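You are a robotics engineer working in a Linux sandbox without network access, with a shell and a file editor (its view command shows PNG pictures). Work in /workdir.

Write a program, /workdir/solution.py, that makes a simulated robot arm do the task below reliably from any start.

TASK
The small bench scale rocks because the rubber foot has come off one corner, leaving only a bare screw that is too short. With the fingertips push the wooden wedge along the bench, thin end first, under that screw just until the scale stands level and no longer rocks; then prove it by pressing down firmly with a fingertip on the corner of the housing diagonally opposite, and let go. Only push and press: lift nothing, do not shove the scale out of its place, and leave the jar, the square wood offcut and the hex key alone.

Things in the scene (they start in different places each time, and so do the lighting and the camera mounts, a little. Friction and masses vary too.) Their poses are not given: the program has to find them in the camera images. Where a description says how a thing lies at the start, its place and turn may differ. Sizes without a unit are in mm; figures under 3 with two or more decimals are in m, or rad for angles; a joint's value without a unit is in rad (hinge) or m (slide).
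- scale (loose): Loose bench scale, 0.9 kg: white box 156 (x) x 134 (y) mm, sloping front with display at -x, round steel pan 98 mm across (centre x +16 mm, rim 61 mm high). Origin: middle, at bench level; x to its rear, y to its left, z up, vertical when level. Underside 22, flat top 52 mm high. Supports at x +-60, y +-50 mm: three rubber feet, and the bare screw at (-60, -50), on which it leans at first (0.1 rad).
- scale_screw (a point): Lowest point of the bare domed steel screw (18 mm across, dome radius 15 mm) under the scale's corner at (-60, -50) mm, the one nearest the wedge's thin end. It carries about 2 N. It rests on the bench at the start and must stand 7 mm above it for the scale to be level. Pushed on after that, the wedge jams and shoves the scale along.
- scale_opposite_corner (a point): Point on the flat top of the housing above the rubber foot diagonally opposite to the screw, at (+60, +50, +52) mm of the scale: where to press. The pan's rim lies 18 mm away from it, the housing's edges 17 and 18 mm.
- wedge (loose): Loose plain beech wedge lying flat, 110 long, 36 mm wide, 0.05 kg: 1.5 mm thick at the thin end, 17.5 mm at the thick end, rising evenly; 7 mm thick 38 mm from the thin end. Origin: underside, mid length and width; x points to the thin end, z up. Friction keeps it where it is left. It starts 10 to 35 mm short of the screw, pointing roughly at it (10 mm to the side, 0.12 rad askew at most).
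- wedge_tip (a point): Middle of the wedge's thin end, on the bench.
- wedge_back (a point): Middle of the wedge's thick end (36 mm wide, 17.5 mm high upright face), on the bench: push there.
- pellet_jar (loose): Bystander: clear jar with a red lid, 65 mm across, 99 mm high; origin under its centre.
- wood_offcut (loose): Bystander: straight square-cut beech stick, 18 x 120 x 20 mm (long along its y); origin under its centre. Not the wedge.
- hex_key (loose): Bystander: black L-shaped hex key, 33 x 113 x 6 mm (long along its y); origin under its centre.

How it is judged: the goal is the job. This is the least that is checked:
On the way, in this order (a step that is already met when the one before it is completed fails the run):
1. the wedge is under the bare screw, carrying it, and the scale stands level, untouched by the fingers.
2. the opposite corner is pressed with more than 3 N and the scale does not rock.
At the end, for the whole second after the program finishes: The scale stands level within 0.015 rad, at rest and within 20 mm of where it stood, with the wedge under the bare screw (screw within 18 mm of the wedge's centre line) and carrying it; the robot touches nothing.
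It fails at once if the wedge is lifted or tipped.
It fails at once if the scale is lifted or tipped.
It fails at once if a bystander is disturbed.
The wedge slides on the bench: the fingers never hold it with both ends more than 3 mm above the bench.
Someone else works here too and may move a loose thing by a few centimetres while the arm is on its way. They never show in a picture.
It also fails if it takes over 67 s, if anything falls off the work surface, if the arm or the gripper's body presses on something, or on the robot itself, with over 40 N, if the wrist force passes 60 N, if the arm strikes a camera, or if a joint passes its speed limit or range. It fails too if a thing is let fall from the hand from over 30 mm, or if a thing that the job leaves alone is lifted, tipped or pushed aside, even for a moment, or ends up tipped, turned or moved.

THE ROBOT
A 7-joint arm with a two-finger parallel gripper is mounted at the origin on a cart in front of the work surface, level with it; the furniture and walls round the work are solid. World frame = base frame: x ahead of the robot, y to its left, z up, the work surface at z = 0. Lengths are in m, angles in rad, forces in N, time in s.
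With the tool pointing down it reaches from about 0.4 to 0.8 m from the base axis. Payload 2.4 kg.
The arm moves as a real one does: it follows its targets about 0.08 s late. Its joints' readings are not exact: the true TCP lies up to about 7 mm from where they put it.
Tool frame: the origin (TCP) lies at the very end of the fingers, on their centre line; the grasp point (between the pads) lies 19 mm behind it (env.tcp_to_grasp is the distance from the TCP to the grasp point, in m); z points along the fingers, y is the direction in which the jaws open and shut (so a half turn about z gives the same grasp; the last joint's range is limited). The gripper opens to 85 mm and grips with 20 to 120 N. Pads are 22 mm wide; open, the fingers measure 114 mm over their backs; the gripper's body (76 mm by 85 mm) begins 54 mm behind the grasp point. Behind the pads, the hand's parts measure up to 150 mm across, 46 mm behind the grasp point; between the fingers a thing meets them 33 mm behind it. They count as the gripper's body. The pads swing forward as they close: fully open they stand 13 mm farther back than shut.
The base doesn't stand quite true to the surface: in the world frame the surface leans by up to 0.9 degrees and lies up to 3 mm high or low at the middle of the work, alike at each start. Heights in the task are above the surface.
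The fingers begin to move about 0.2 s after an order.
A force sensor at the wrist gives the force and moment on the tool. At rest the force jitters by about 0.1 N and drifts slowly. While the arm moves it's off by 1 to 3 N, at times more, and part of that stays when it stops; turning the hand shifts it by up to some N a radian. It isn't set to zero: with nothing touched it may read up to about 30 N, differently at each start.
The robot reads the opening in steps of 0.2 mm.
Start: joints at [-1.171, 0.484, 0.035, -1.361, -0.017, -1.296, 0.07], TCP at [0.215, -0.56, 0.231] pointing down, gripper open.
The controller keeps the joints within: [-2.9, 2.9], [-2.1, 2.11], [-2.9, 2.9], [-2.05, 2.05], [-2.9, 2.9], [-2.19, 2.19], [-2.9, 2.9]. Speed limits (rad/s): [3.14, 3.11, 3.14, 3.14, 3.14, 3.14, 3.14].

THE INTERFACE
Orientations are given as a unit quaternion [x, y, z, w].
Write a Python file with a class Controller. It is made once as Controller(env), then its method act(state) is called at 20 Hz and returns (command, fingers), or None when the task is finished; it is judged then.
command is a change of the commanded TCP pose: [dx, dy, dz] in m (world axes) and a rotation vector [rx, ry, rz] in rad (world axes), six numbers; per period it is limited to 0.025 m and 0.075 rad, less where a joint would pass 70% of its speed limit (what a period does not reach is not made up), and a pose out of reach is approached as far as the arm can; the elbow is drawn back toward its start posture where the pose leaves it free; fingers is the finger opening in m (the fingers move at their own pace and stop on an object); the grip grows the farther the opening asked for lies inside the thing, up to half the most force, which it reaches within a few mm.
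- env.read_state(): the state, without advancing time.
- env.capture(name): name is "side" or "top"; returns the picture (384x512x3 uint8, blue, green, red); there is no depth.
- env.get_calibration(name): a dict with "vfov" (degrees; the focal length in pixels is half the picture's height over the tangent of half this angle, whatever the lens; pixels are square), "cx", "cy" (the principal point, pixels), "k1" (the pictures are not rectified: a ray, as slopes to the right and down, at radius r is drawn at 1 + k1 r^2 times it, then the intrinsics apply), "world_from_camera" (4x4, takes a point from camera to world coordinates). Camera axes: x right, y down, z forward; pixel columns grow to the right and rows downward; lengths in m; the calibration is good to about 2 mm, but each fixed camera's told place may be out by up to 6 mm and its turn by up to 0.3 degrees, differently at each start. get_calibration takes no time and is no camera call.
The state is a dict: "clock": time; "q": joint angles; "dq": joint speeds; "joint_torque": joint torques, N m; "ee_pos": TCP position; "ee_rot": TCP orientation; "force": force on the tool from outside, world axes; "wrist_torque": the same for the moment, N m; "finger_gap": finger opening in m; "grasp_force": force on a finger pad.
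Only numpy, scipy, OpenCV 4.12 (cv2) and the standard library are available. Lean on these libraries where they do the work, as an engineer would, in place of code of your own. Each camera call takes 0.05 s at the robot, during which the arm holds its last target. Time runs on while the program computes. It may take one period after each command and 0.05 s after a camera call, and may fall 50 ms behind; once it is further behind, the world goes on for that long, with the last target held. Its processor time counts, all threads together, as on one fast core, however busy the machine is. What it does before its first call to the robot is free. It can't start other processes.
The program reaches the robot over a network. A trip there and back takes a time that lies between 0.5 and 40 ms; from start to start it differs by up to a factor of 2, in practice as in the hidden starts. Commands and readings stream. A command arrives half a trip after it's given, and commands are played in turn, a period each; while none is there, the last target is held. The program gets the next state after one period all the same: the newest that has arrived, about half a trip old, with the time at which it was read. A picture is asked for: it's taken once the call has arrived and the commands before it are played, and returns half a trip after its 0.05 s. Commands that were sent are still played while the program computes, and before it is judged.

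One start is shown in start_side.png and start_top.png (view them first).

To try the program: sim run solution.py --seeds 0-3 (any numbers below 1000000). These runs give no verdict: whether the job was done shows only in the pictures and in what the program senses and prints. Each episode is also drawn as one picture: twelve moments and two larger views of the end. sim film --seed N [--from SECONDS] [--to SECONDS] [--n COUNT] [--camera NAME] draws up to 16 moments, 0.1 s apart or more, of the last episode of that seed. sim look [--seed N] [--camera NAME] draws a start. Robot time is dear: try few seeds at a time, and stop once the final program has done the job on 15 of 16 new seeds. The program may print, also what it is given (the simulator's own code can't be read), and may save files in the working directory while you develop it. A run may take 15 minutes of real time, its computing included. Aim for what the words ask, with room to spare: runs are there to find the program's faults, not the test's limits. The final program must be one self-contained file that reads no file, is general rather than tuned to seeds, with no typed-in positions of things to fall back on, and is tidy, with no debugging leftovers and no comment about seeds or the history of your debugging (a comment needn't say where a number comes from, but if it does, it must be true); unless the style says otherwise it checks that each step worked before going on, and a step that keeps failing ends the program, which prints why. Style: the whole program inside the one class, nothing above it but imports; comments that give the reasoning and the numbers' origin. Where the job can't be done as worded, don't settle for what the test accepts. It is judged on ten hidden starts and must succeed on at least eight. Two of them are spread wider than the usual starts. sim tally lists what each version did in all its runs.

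View /workdir/start_side.png

View /workdir/start_top.png

```bash
cd /workdir; ls -la; sim --help; sim run --help; sim look --help; sim film --help; nproc; python3 -c "import cv2,scipy,numpy;print(cv2.__version__,scipy.__version__,numpy.__version__)"
```

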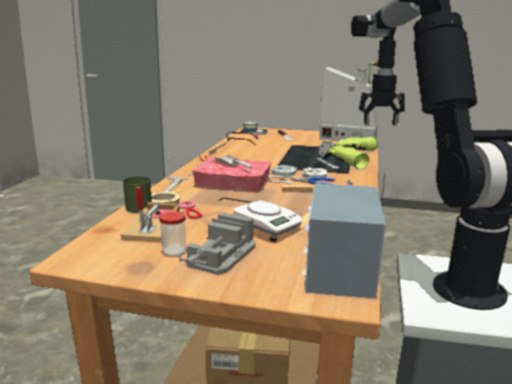

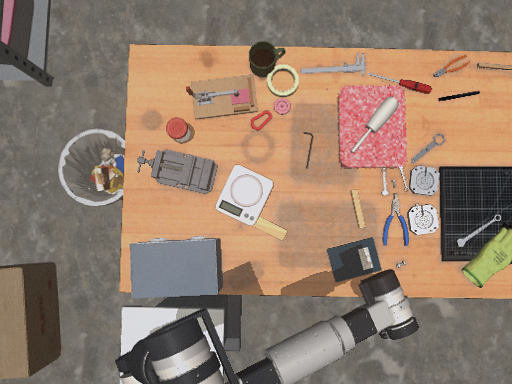

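```text
total 616
drwxr-xr-x  3 agent agent   4096 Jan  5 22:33 .
drwxr-xr-x 23 root  root    4096 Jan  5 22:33 ..
drwxr-xr-x  2 agent agent   4096 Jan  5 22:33 pics
-rw-r--r--  1 agent agent 279355 Jan  1  1970 start_side.png
-rw-r--r--  1 agent agent 334942 Jan  1  1970 start_top.png
usage: sim [-h] {run,look,film,tally} ...

positional arguments:
  {run,look,film,tally}

options:
  -h, --help            show this help message and exit
usage: sim run [-h] [--seeds SEEDS] [--film] program

positional arguments:
  program

options:
  -h, --help     show this help message and exit
  --seeds SEEDS
  --film
usage: sim look [-h] [--seed SEED] [--camera CAMERA]

options:
  -h, --help       show this help message and exit
  --seed SEED
  --camera CAMERA
usage: sim film [-h] [--seed SEED] [--from START] [--to STOP] [--n N]
                [--camera CAMERA]

options:
  -h, --help       show this help message and exit
  --seed SEED
  --from START
  --to STOP
  --n N
  --camera CAMERA
4
4.12.0 1.16.1 2.3.5
```

```bash
cd /workdir; for s in 0 1 2 3 4 5 6 7; do sim look --seed $s --camera top; done; sim look --seed 1; ls pics; python3 -c "
import cv2,numpy as np
a=cv2.imread('start_top.png');b=cv2.imread('start_side.png')
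cv2.imwrite('z.png',np.hstack([cv2.resize(a[150:260,195:305],None,fx=7,fy=7,interpolation=cv2.INTER_CUBIC),cv2.resize(b[170:280,220:330],None,fx=7,fy=7,interpolation=cv2.INTER_CUBIC)]))"
```

View /workdir/z.png

```text
picture: /workdir/pics/look_1.png
picture: /workdir/pics/look_2.png
picture: /workdir/pics/look_3.png
picture: /workdir/pics/look_4.png
picture: /workdir/pics/look_5.png
picture: /workdir/pics/look_6.png
picture: /workdir/pics/look_7.png
picture: /workdir/pics/look_8.png
picture: /workdir/pics/look_9.png
look_1.png
look_2.png
look_3.png
look_4.png
look_5.png
look_6.png
look_7.png
look_8.png
look_9.png
```

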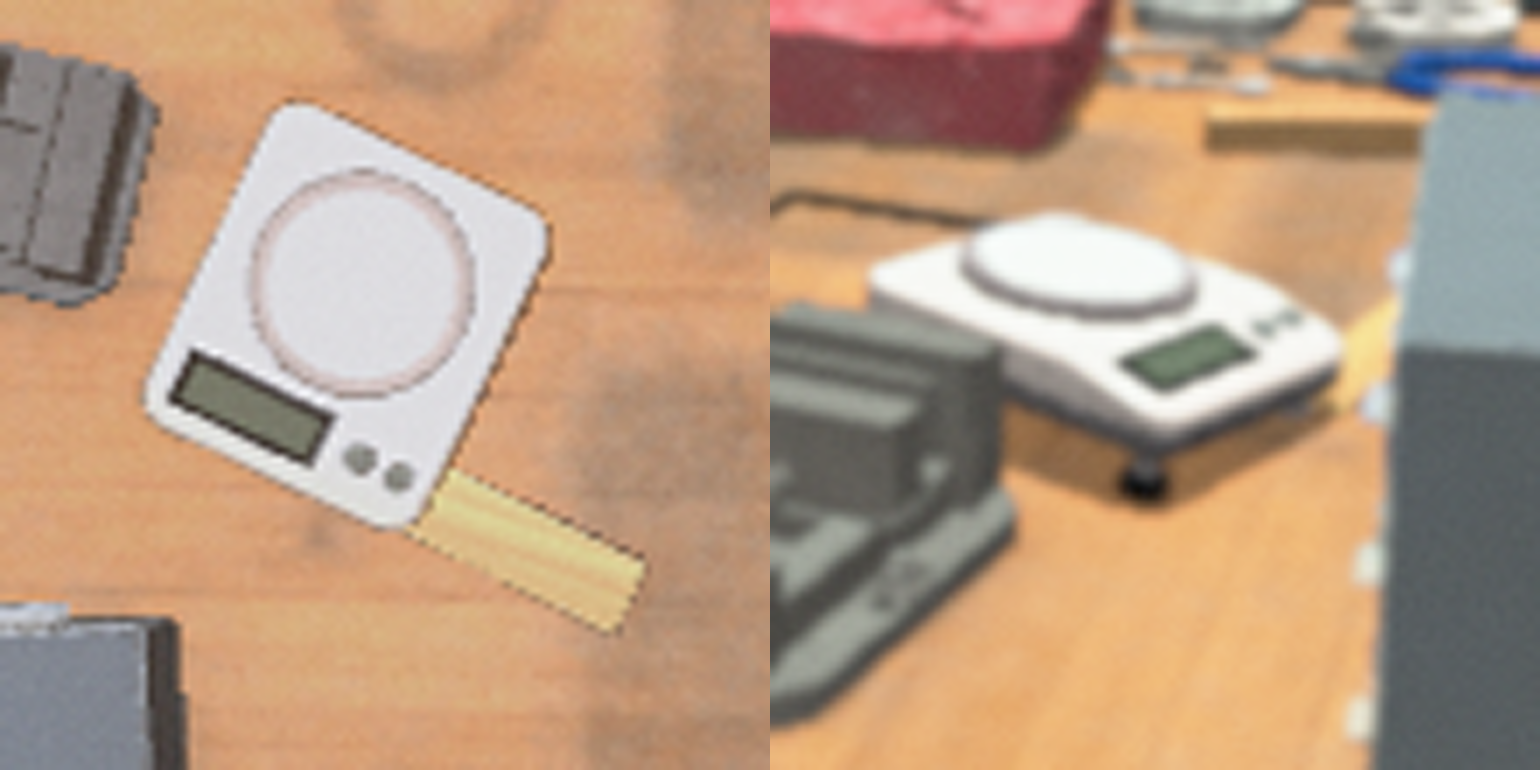

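```bash
cd /workdir; python3 -c "
import cv2,numpy as np
I=[cv2.imread(f'pics/look_{i}.png') for i in range(1,10)]
print([i.shape for i in I])
I=[cv2.resize(i,(512,384)) for i in I]
cv2.imwrite('z.png',np.vstack([np.hstack(I[i:i+3]) for i in (0,3,6)]))"
```

View /workdir/z.png

```text
[(384, 512, 3), (384, 512, 3), (384, 512, 3), (384, 512, 3), (384, 512, 3), (384, 512, 3), (384, 512, 3), (384, 512, 3), (384, 512, 3)]
```

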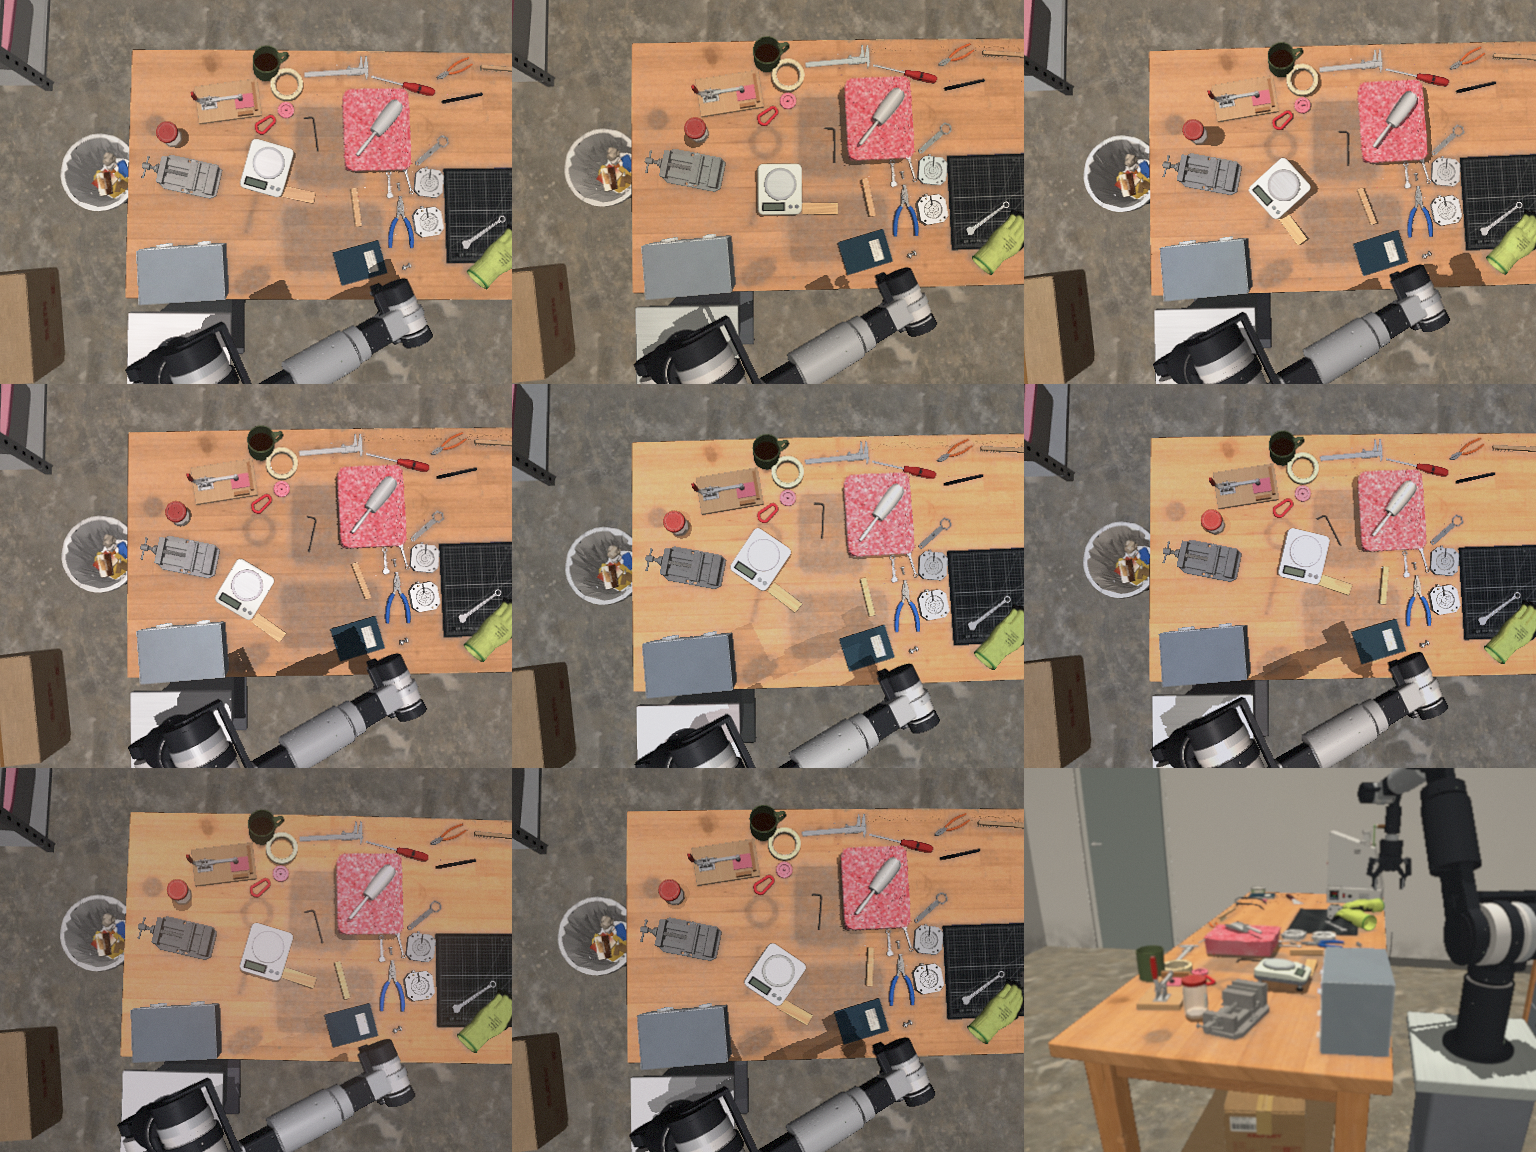

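```bash
cd /workdir; mkdir -p d; cat > probe0.py <<'E'
import numpy as np, pickle, time
class Controller:
    def __init__(s, env): s.env=env
    def act(s, st):
        e=s.env
        d=dict(st=st,cal={n:e.get_calibration(n) for n in('top','side')},top=[e.capture('top') for _ in range(4)],side=[e.capture('side') for _ in range(2)])
        np.set_printoptions(precision=4,suppress=True)
        print(st,d['cal'],e.tcp_to_grasp)
        pickle.dump(d,open('d/p0_%d.pkl'%(time.time()*1000),'wb'))
        return None
E
sim run probe0.py --seeds 0-2; ls d pics; sim tally
```

```text
seed 0: ran (1.62 s)
  peaks (forces smoothed over 0.04 s; joint_speed as a share of its limit): {'wrist_N': 0.02, 'joint_speed': 0.0}
  printed:
    {'clock': 0.0, 'q': array([-1.1713,  0.4845,  0.0354, -1.3619, -0.017 , -1.2965,  0.0701]), 'dq': array([-0.0023, -0.0008, -0.0016, -0.0002,  0.0009,  0.0037,  0.0007]), 'joint_torque': array([  0.4126, -39.0028,  -1.3097,  14.2771,  -0.5977,   0.0169,
             0.0272]), 'ee_pos': array([ 0.2145, -0.5599,  0.2309]), 'ee_rot': array([ 0.8239, -0.5667, -0.0004, -0.0003]), 'force': array([  3.1639,   5.9923, -10.0314]), 'wrist_torque': array([ 0.1987, -0.0117,  0.0545]), 'grasp_force': 0.0, 'finger_gap': 0.085293} {'top': {'vfov': 43.214946312630275, 'cx': 261.2055578331875, 'cy': 190.6188765280757, 'k1': -0.04623444072915763, 'world_from_camera': array([[ 0.0027, -0.9982,  0.0596,  0.4444],
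           [-1.    , -0.0031, -0.0064, -0.243 ],
           [ 0.0066, -0.0596, -0.9982,  1.5206],
           [ 0.    ,  0.    ,  0.    ,  1.    ]])}, 'side': {'vfov': 45.78800343512233, 'cx': 258.05675809139166, 'cy': 199.27146196721554, 'k1': -0.10581969155266495, 'world_from_camera': array([[-0.9781, -0.0668,  0.197 ,  0.2504],
           [-0.2081,  0.3196, -0.9244,  0.9528],
           [-0.0012, -0.9452, -0.3265,  0.4949],
           [ 0.    ,  0.    ,  0.    ,  1.    ]])}} 0.0187
seed 1: ran (1.62 s)
  peaks (forces smoothed over 0.04 s; joint_speed as a share of its limit): {'wrist_N': 0.02, 'joint_speed': 0.0}
  printed:
    {'clock': 0.0, 'q': array([-1.1713,  0.4845,  0.0354, -1.3619, -0.017 , -1.2965,  0.0701]), 'dq': array([-0.002 ,  0.    ,  0.0028,  0.0018,  0.0012,  0.0019,  0.0014]), 'joint_torque': array([  0.4166, -38.9733,  -1.2955,  14.3122,  -0.5714,   0.0283,
             0.0268]), 'ee_pos': array([ 0.2145, -0.5599,  0.2309]), 'ee_rot': array([ 0.824 , -0.5667, -0.0004, -0.0003]), 'force': array([ 0.8679, -5.7758, -2.5884]), 'wrist_torque': array([ 0.0165, -0.0067,  0.0102]), 'grasp_force': 0.0, 'finger_gap': 0.085293} {'top': {'vfov': 43.214946312630275, 'cx': 261.2055578331875, 'cy': 190.6188765280757, 'k1': -0.04623444072915763, 'world_from_camera': array([[-0.0192, -0.9991,  0.0375,  0.4442],
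           [-0.9998,  0.0188, -0.0107, -0.2537],
           [ 0.01  , -0.0377, -0.9992,  1.5162],
           [ 0.    ,  0.    ,  0.    ,  1.    ]])}, 'side': {'vfov': 45.78800343512233, 'cx': 258.05675809139166, 'cy': 199.27146196721554, 'k1': -0.10581969155266495, 'world_from_camera': array([[-0.9815, -0.0706,  0.1781,  0.2682],
           [-0.1915,  0.3385, -0.9213,  0.9579],
           [ 0.0047, -0.9383, -0.3458,  0.5179],
           [ 0.    ,  0.    ,  0.    ,  1.    ]])}} 0.0187
seed 2: ran (1.62 s)
  peaks (forces smoothed over 0.04 s; joint_speed as a share of its limit): {'wrist_N': 0.02, 'joint_speed': 0.0}
  printed:
    {'clock': 0.0, 'q': array([-1.1713,  0.4845,  0.0354, -1.3619, -0.017 , -1.2965,  0.0701]), 'dq': array([ 0.0014,  0.0009,  0.0017, -0.0019,  0.0009,  0.0008,  0.0007]), 'joint_torque': array([  0.4121, -39.0003,  -1.3396,  14.2768,  -0.5896,   0.0189,
            -0.0047]), 'ee_pos': array([ 0.2145, -0.5599,  0.2309]), 'ee_rot': array([ 0.824 , -0.5667, -0.0004, -0.0003]), 'force': array([-0.2373, -2.149 , -8.6255]), 'wrist_torque': array([ 0.0502, -0.1272,  0.0295]), 'grasp_force': 0.0, 'finger_gap': 0.085293} {'top': {'vfov': 43.214946312630275, 'cx': 261.2055578331875, 'cy': 190.6188765280757, 'k1': -0.04623444072915763, 'world_from_camera': array([[-0.0294, -0.9979,  0.0575,  0.4308],
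           [-0.9996,  0.0293, -0.0024, -0.2611],
           [ 0.0007, -0.0576, -0.9983,  1.5452],
           [ 0.    ,  0.    ,  0.    ,  1.    ]])}, 'side': {'vfov': 45.78800343512233, 'cx': 258.05675809139166, 'cy': 199.27146196721554, 'k1': -0.10581969155266495, 'world_from_camera': array([[-0.9779, -0.0601,  0.2002,  0.2733],
           [-0.2087,  0.334 , -0.9192,  0.9529],
           [-0.0116, -0.9406, -0.3392,  0.5129],
           [ 0.    ,  0.    ,  0.    ,  1.    ]])}} 0.0187
3 run
d:
p0_1799188570458.pkl
p0_1799188570740.pkl
p0_1799188570760.pkl

pics:
look_1.png
look_2.png
look_3.png
look_4.png
look_5.png
look_6.png
look_7.png
look_8.png
look_9.png
version 1, probe0.py: 3 runs, on seeds 0-2; peak wrist force 0 N, highest fall 0 mm, largest shift of a thing to be left alone 0 mm
The program as it stands hasn't run.
```

```bash
cd /workdir; mkdir -p L; for s in $(seq 0 47); do f=$(sim look --seed $s --camera top | cut -d' ' -f2); mv $f L/t$s.png; done; python3 -c "
import cv2,numpy as np
I=[cv2.resize(cv2.imread(f'L/t{i}.png')[120:280,190:350],None,fx=1.6,fy=1.6,interpolation=cv2.INTER_CUBIC) for i in range(48)]
cv2.imwrite('z.png',np.vstack([np.hstack(I[i:i+8]) for i in range(0,48,8)]))
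import pickle,glob
D=[pickle.load(open(f,'rb')) for f in sorted(glob.glob('d/p0*'))]
print([np.std(np.array(d['top'],float),0,ddof=1).mean() for d in D])
cv2.imwrite('z2.png',np.hstack([cv2.resize(np.mean(d['top'],0).astype('u1')[130:250,220:330],None,fx=6,fy=6,interpolation=cv2.INTER_NEAREST) for d in D]))
"; sim tally
```

View /workdir/z.png

View /workdir/z2.png

```text
[np.float64(1.7511631930439155), np.float64(1.7888978597941358), np.float64(1.7617384360024722)]
version 1, probe0.py: 3 runs, on seeds 0-2; peak wrist force 0 N, highest fall 0 mm, largest shift of a thing to be left alone 0 mm
The program as it stands hasn't run.
```

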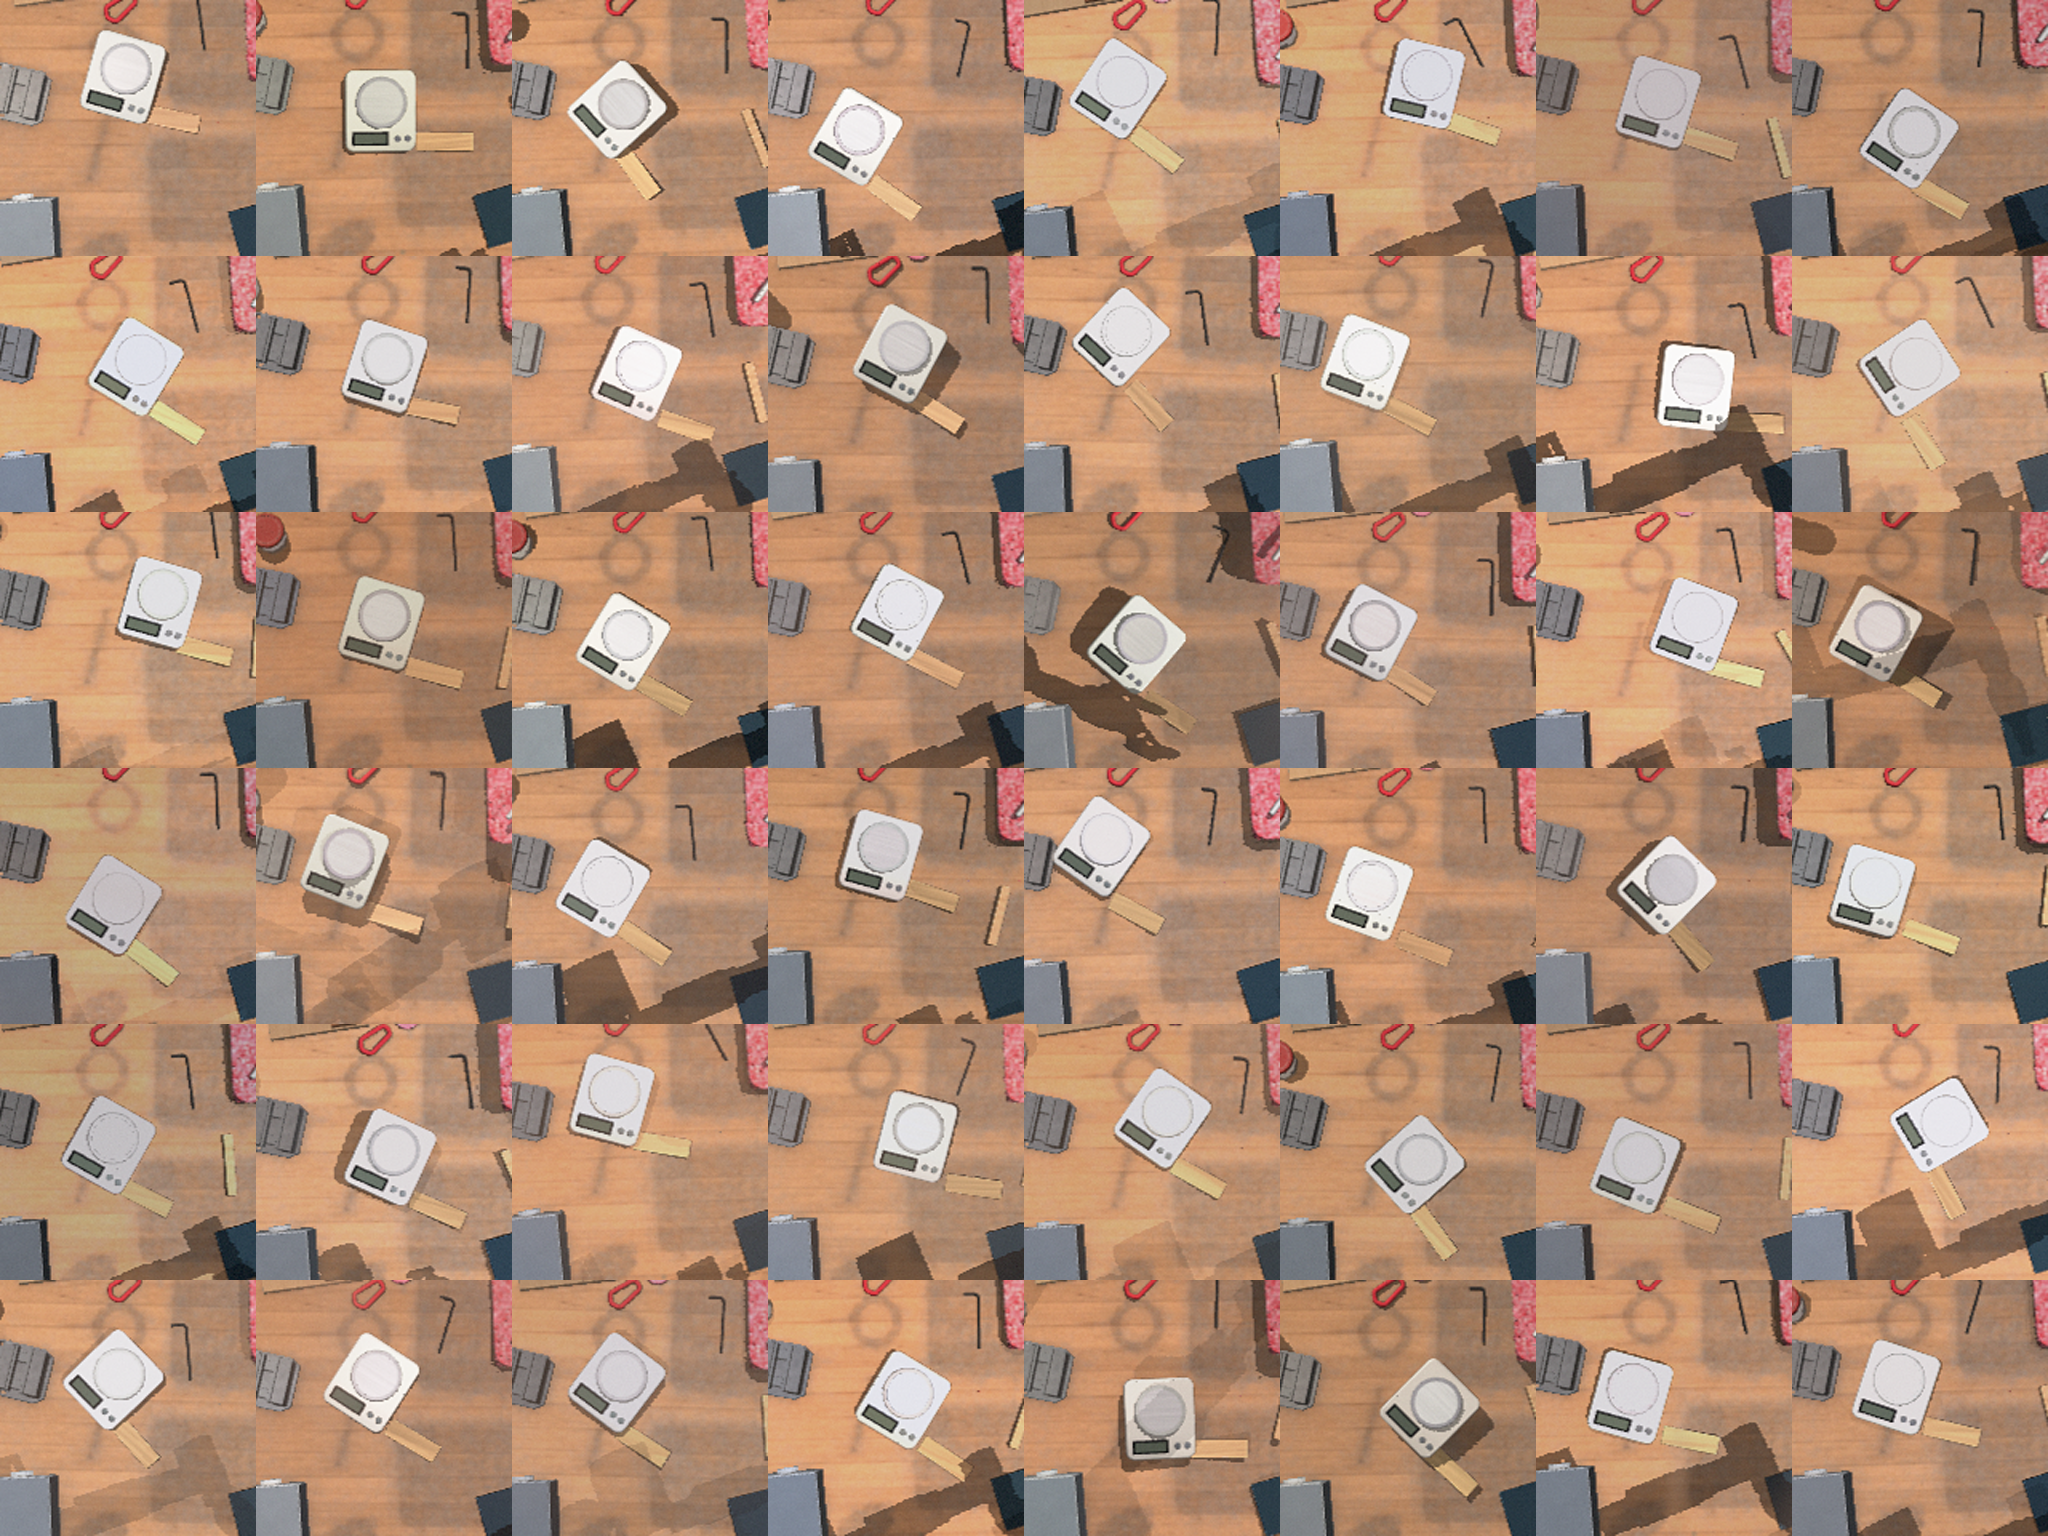

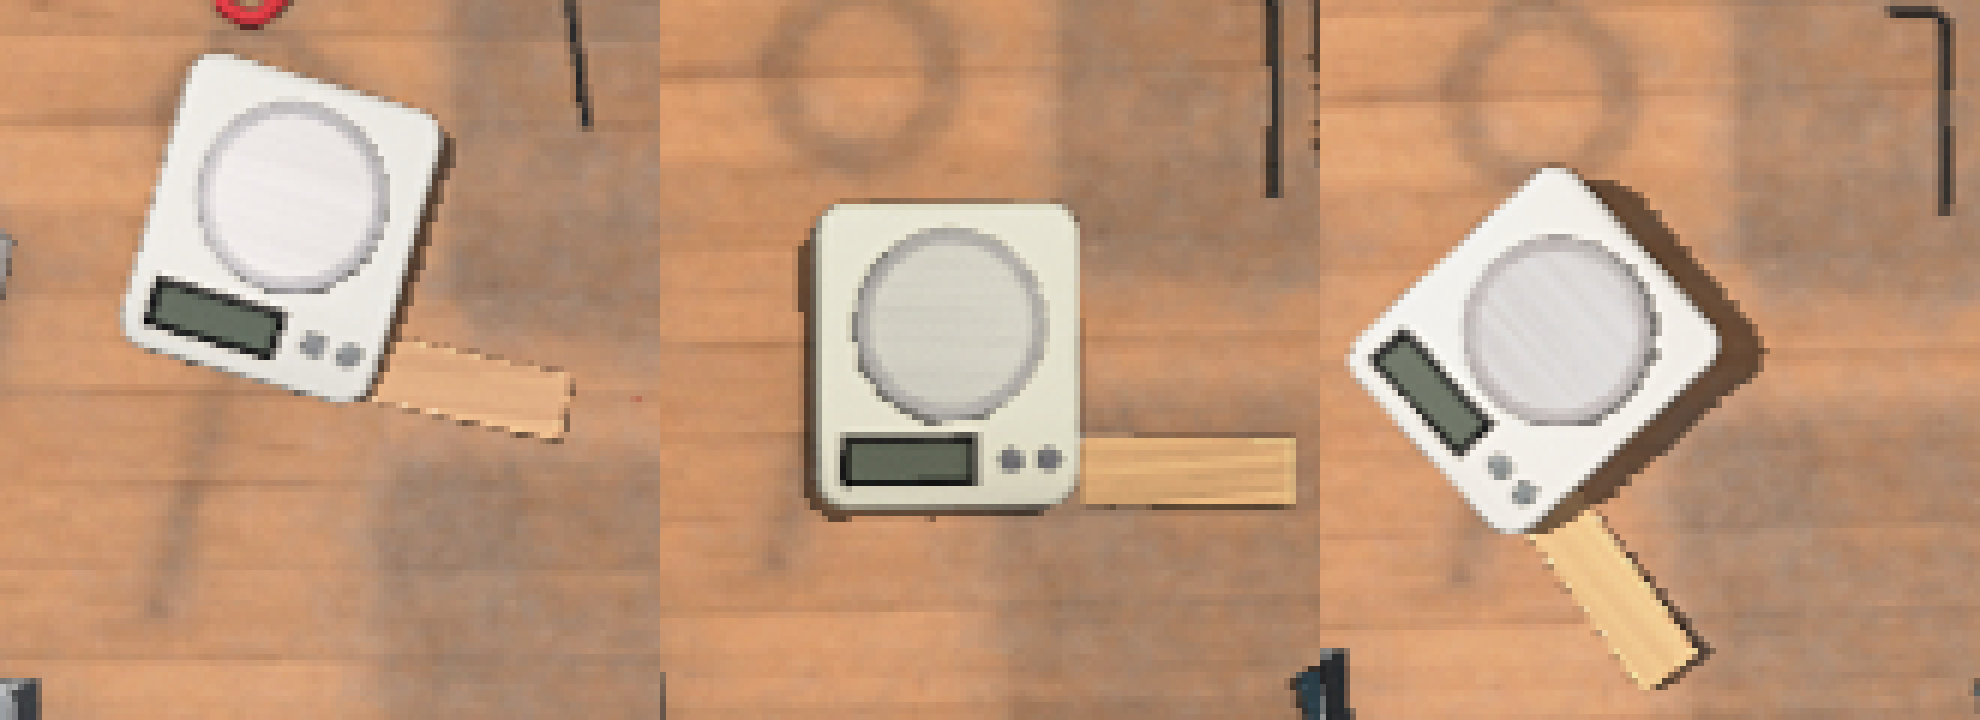

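```bash
cd /workdir; python3 -c "
import cv2,numpy as np
def f(i,k):
    a=cv2.imread(f'L/t{i}.png')[120:280,190:350].astype(float)+1
    B,G,R=np.log(a).transpose(2,0,1)
    v=[(G-R)-0.42*(B-R),B-R][k]
    v=(v-np.median(v))*[900,200][k]+100
    return cv2.resize(np.clip(v,0,255).astype('u1'),None,fx=1.6,fy=1.6,interpolation=cv2.INTER_CUBIC)
for k,n in enumerate(['z','z2']):
  I=[f(i,k) for i in range(48)]
  cv2.imwrite(n+'.png',np.vstack([np.hstack(I[i:i+8]) for i in range(0,48,8)]))
"
```

View /workdir/z.png

View /workdir/z2.png

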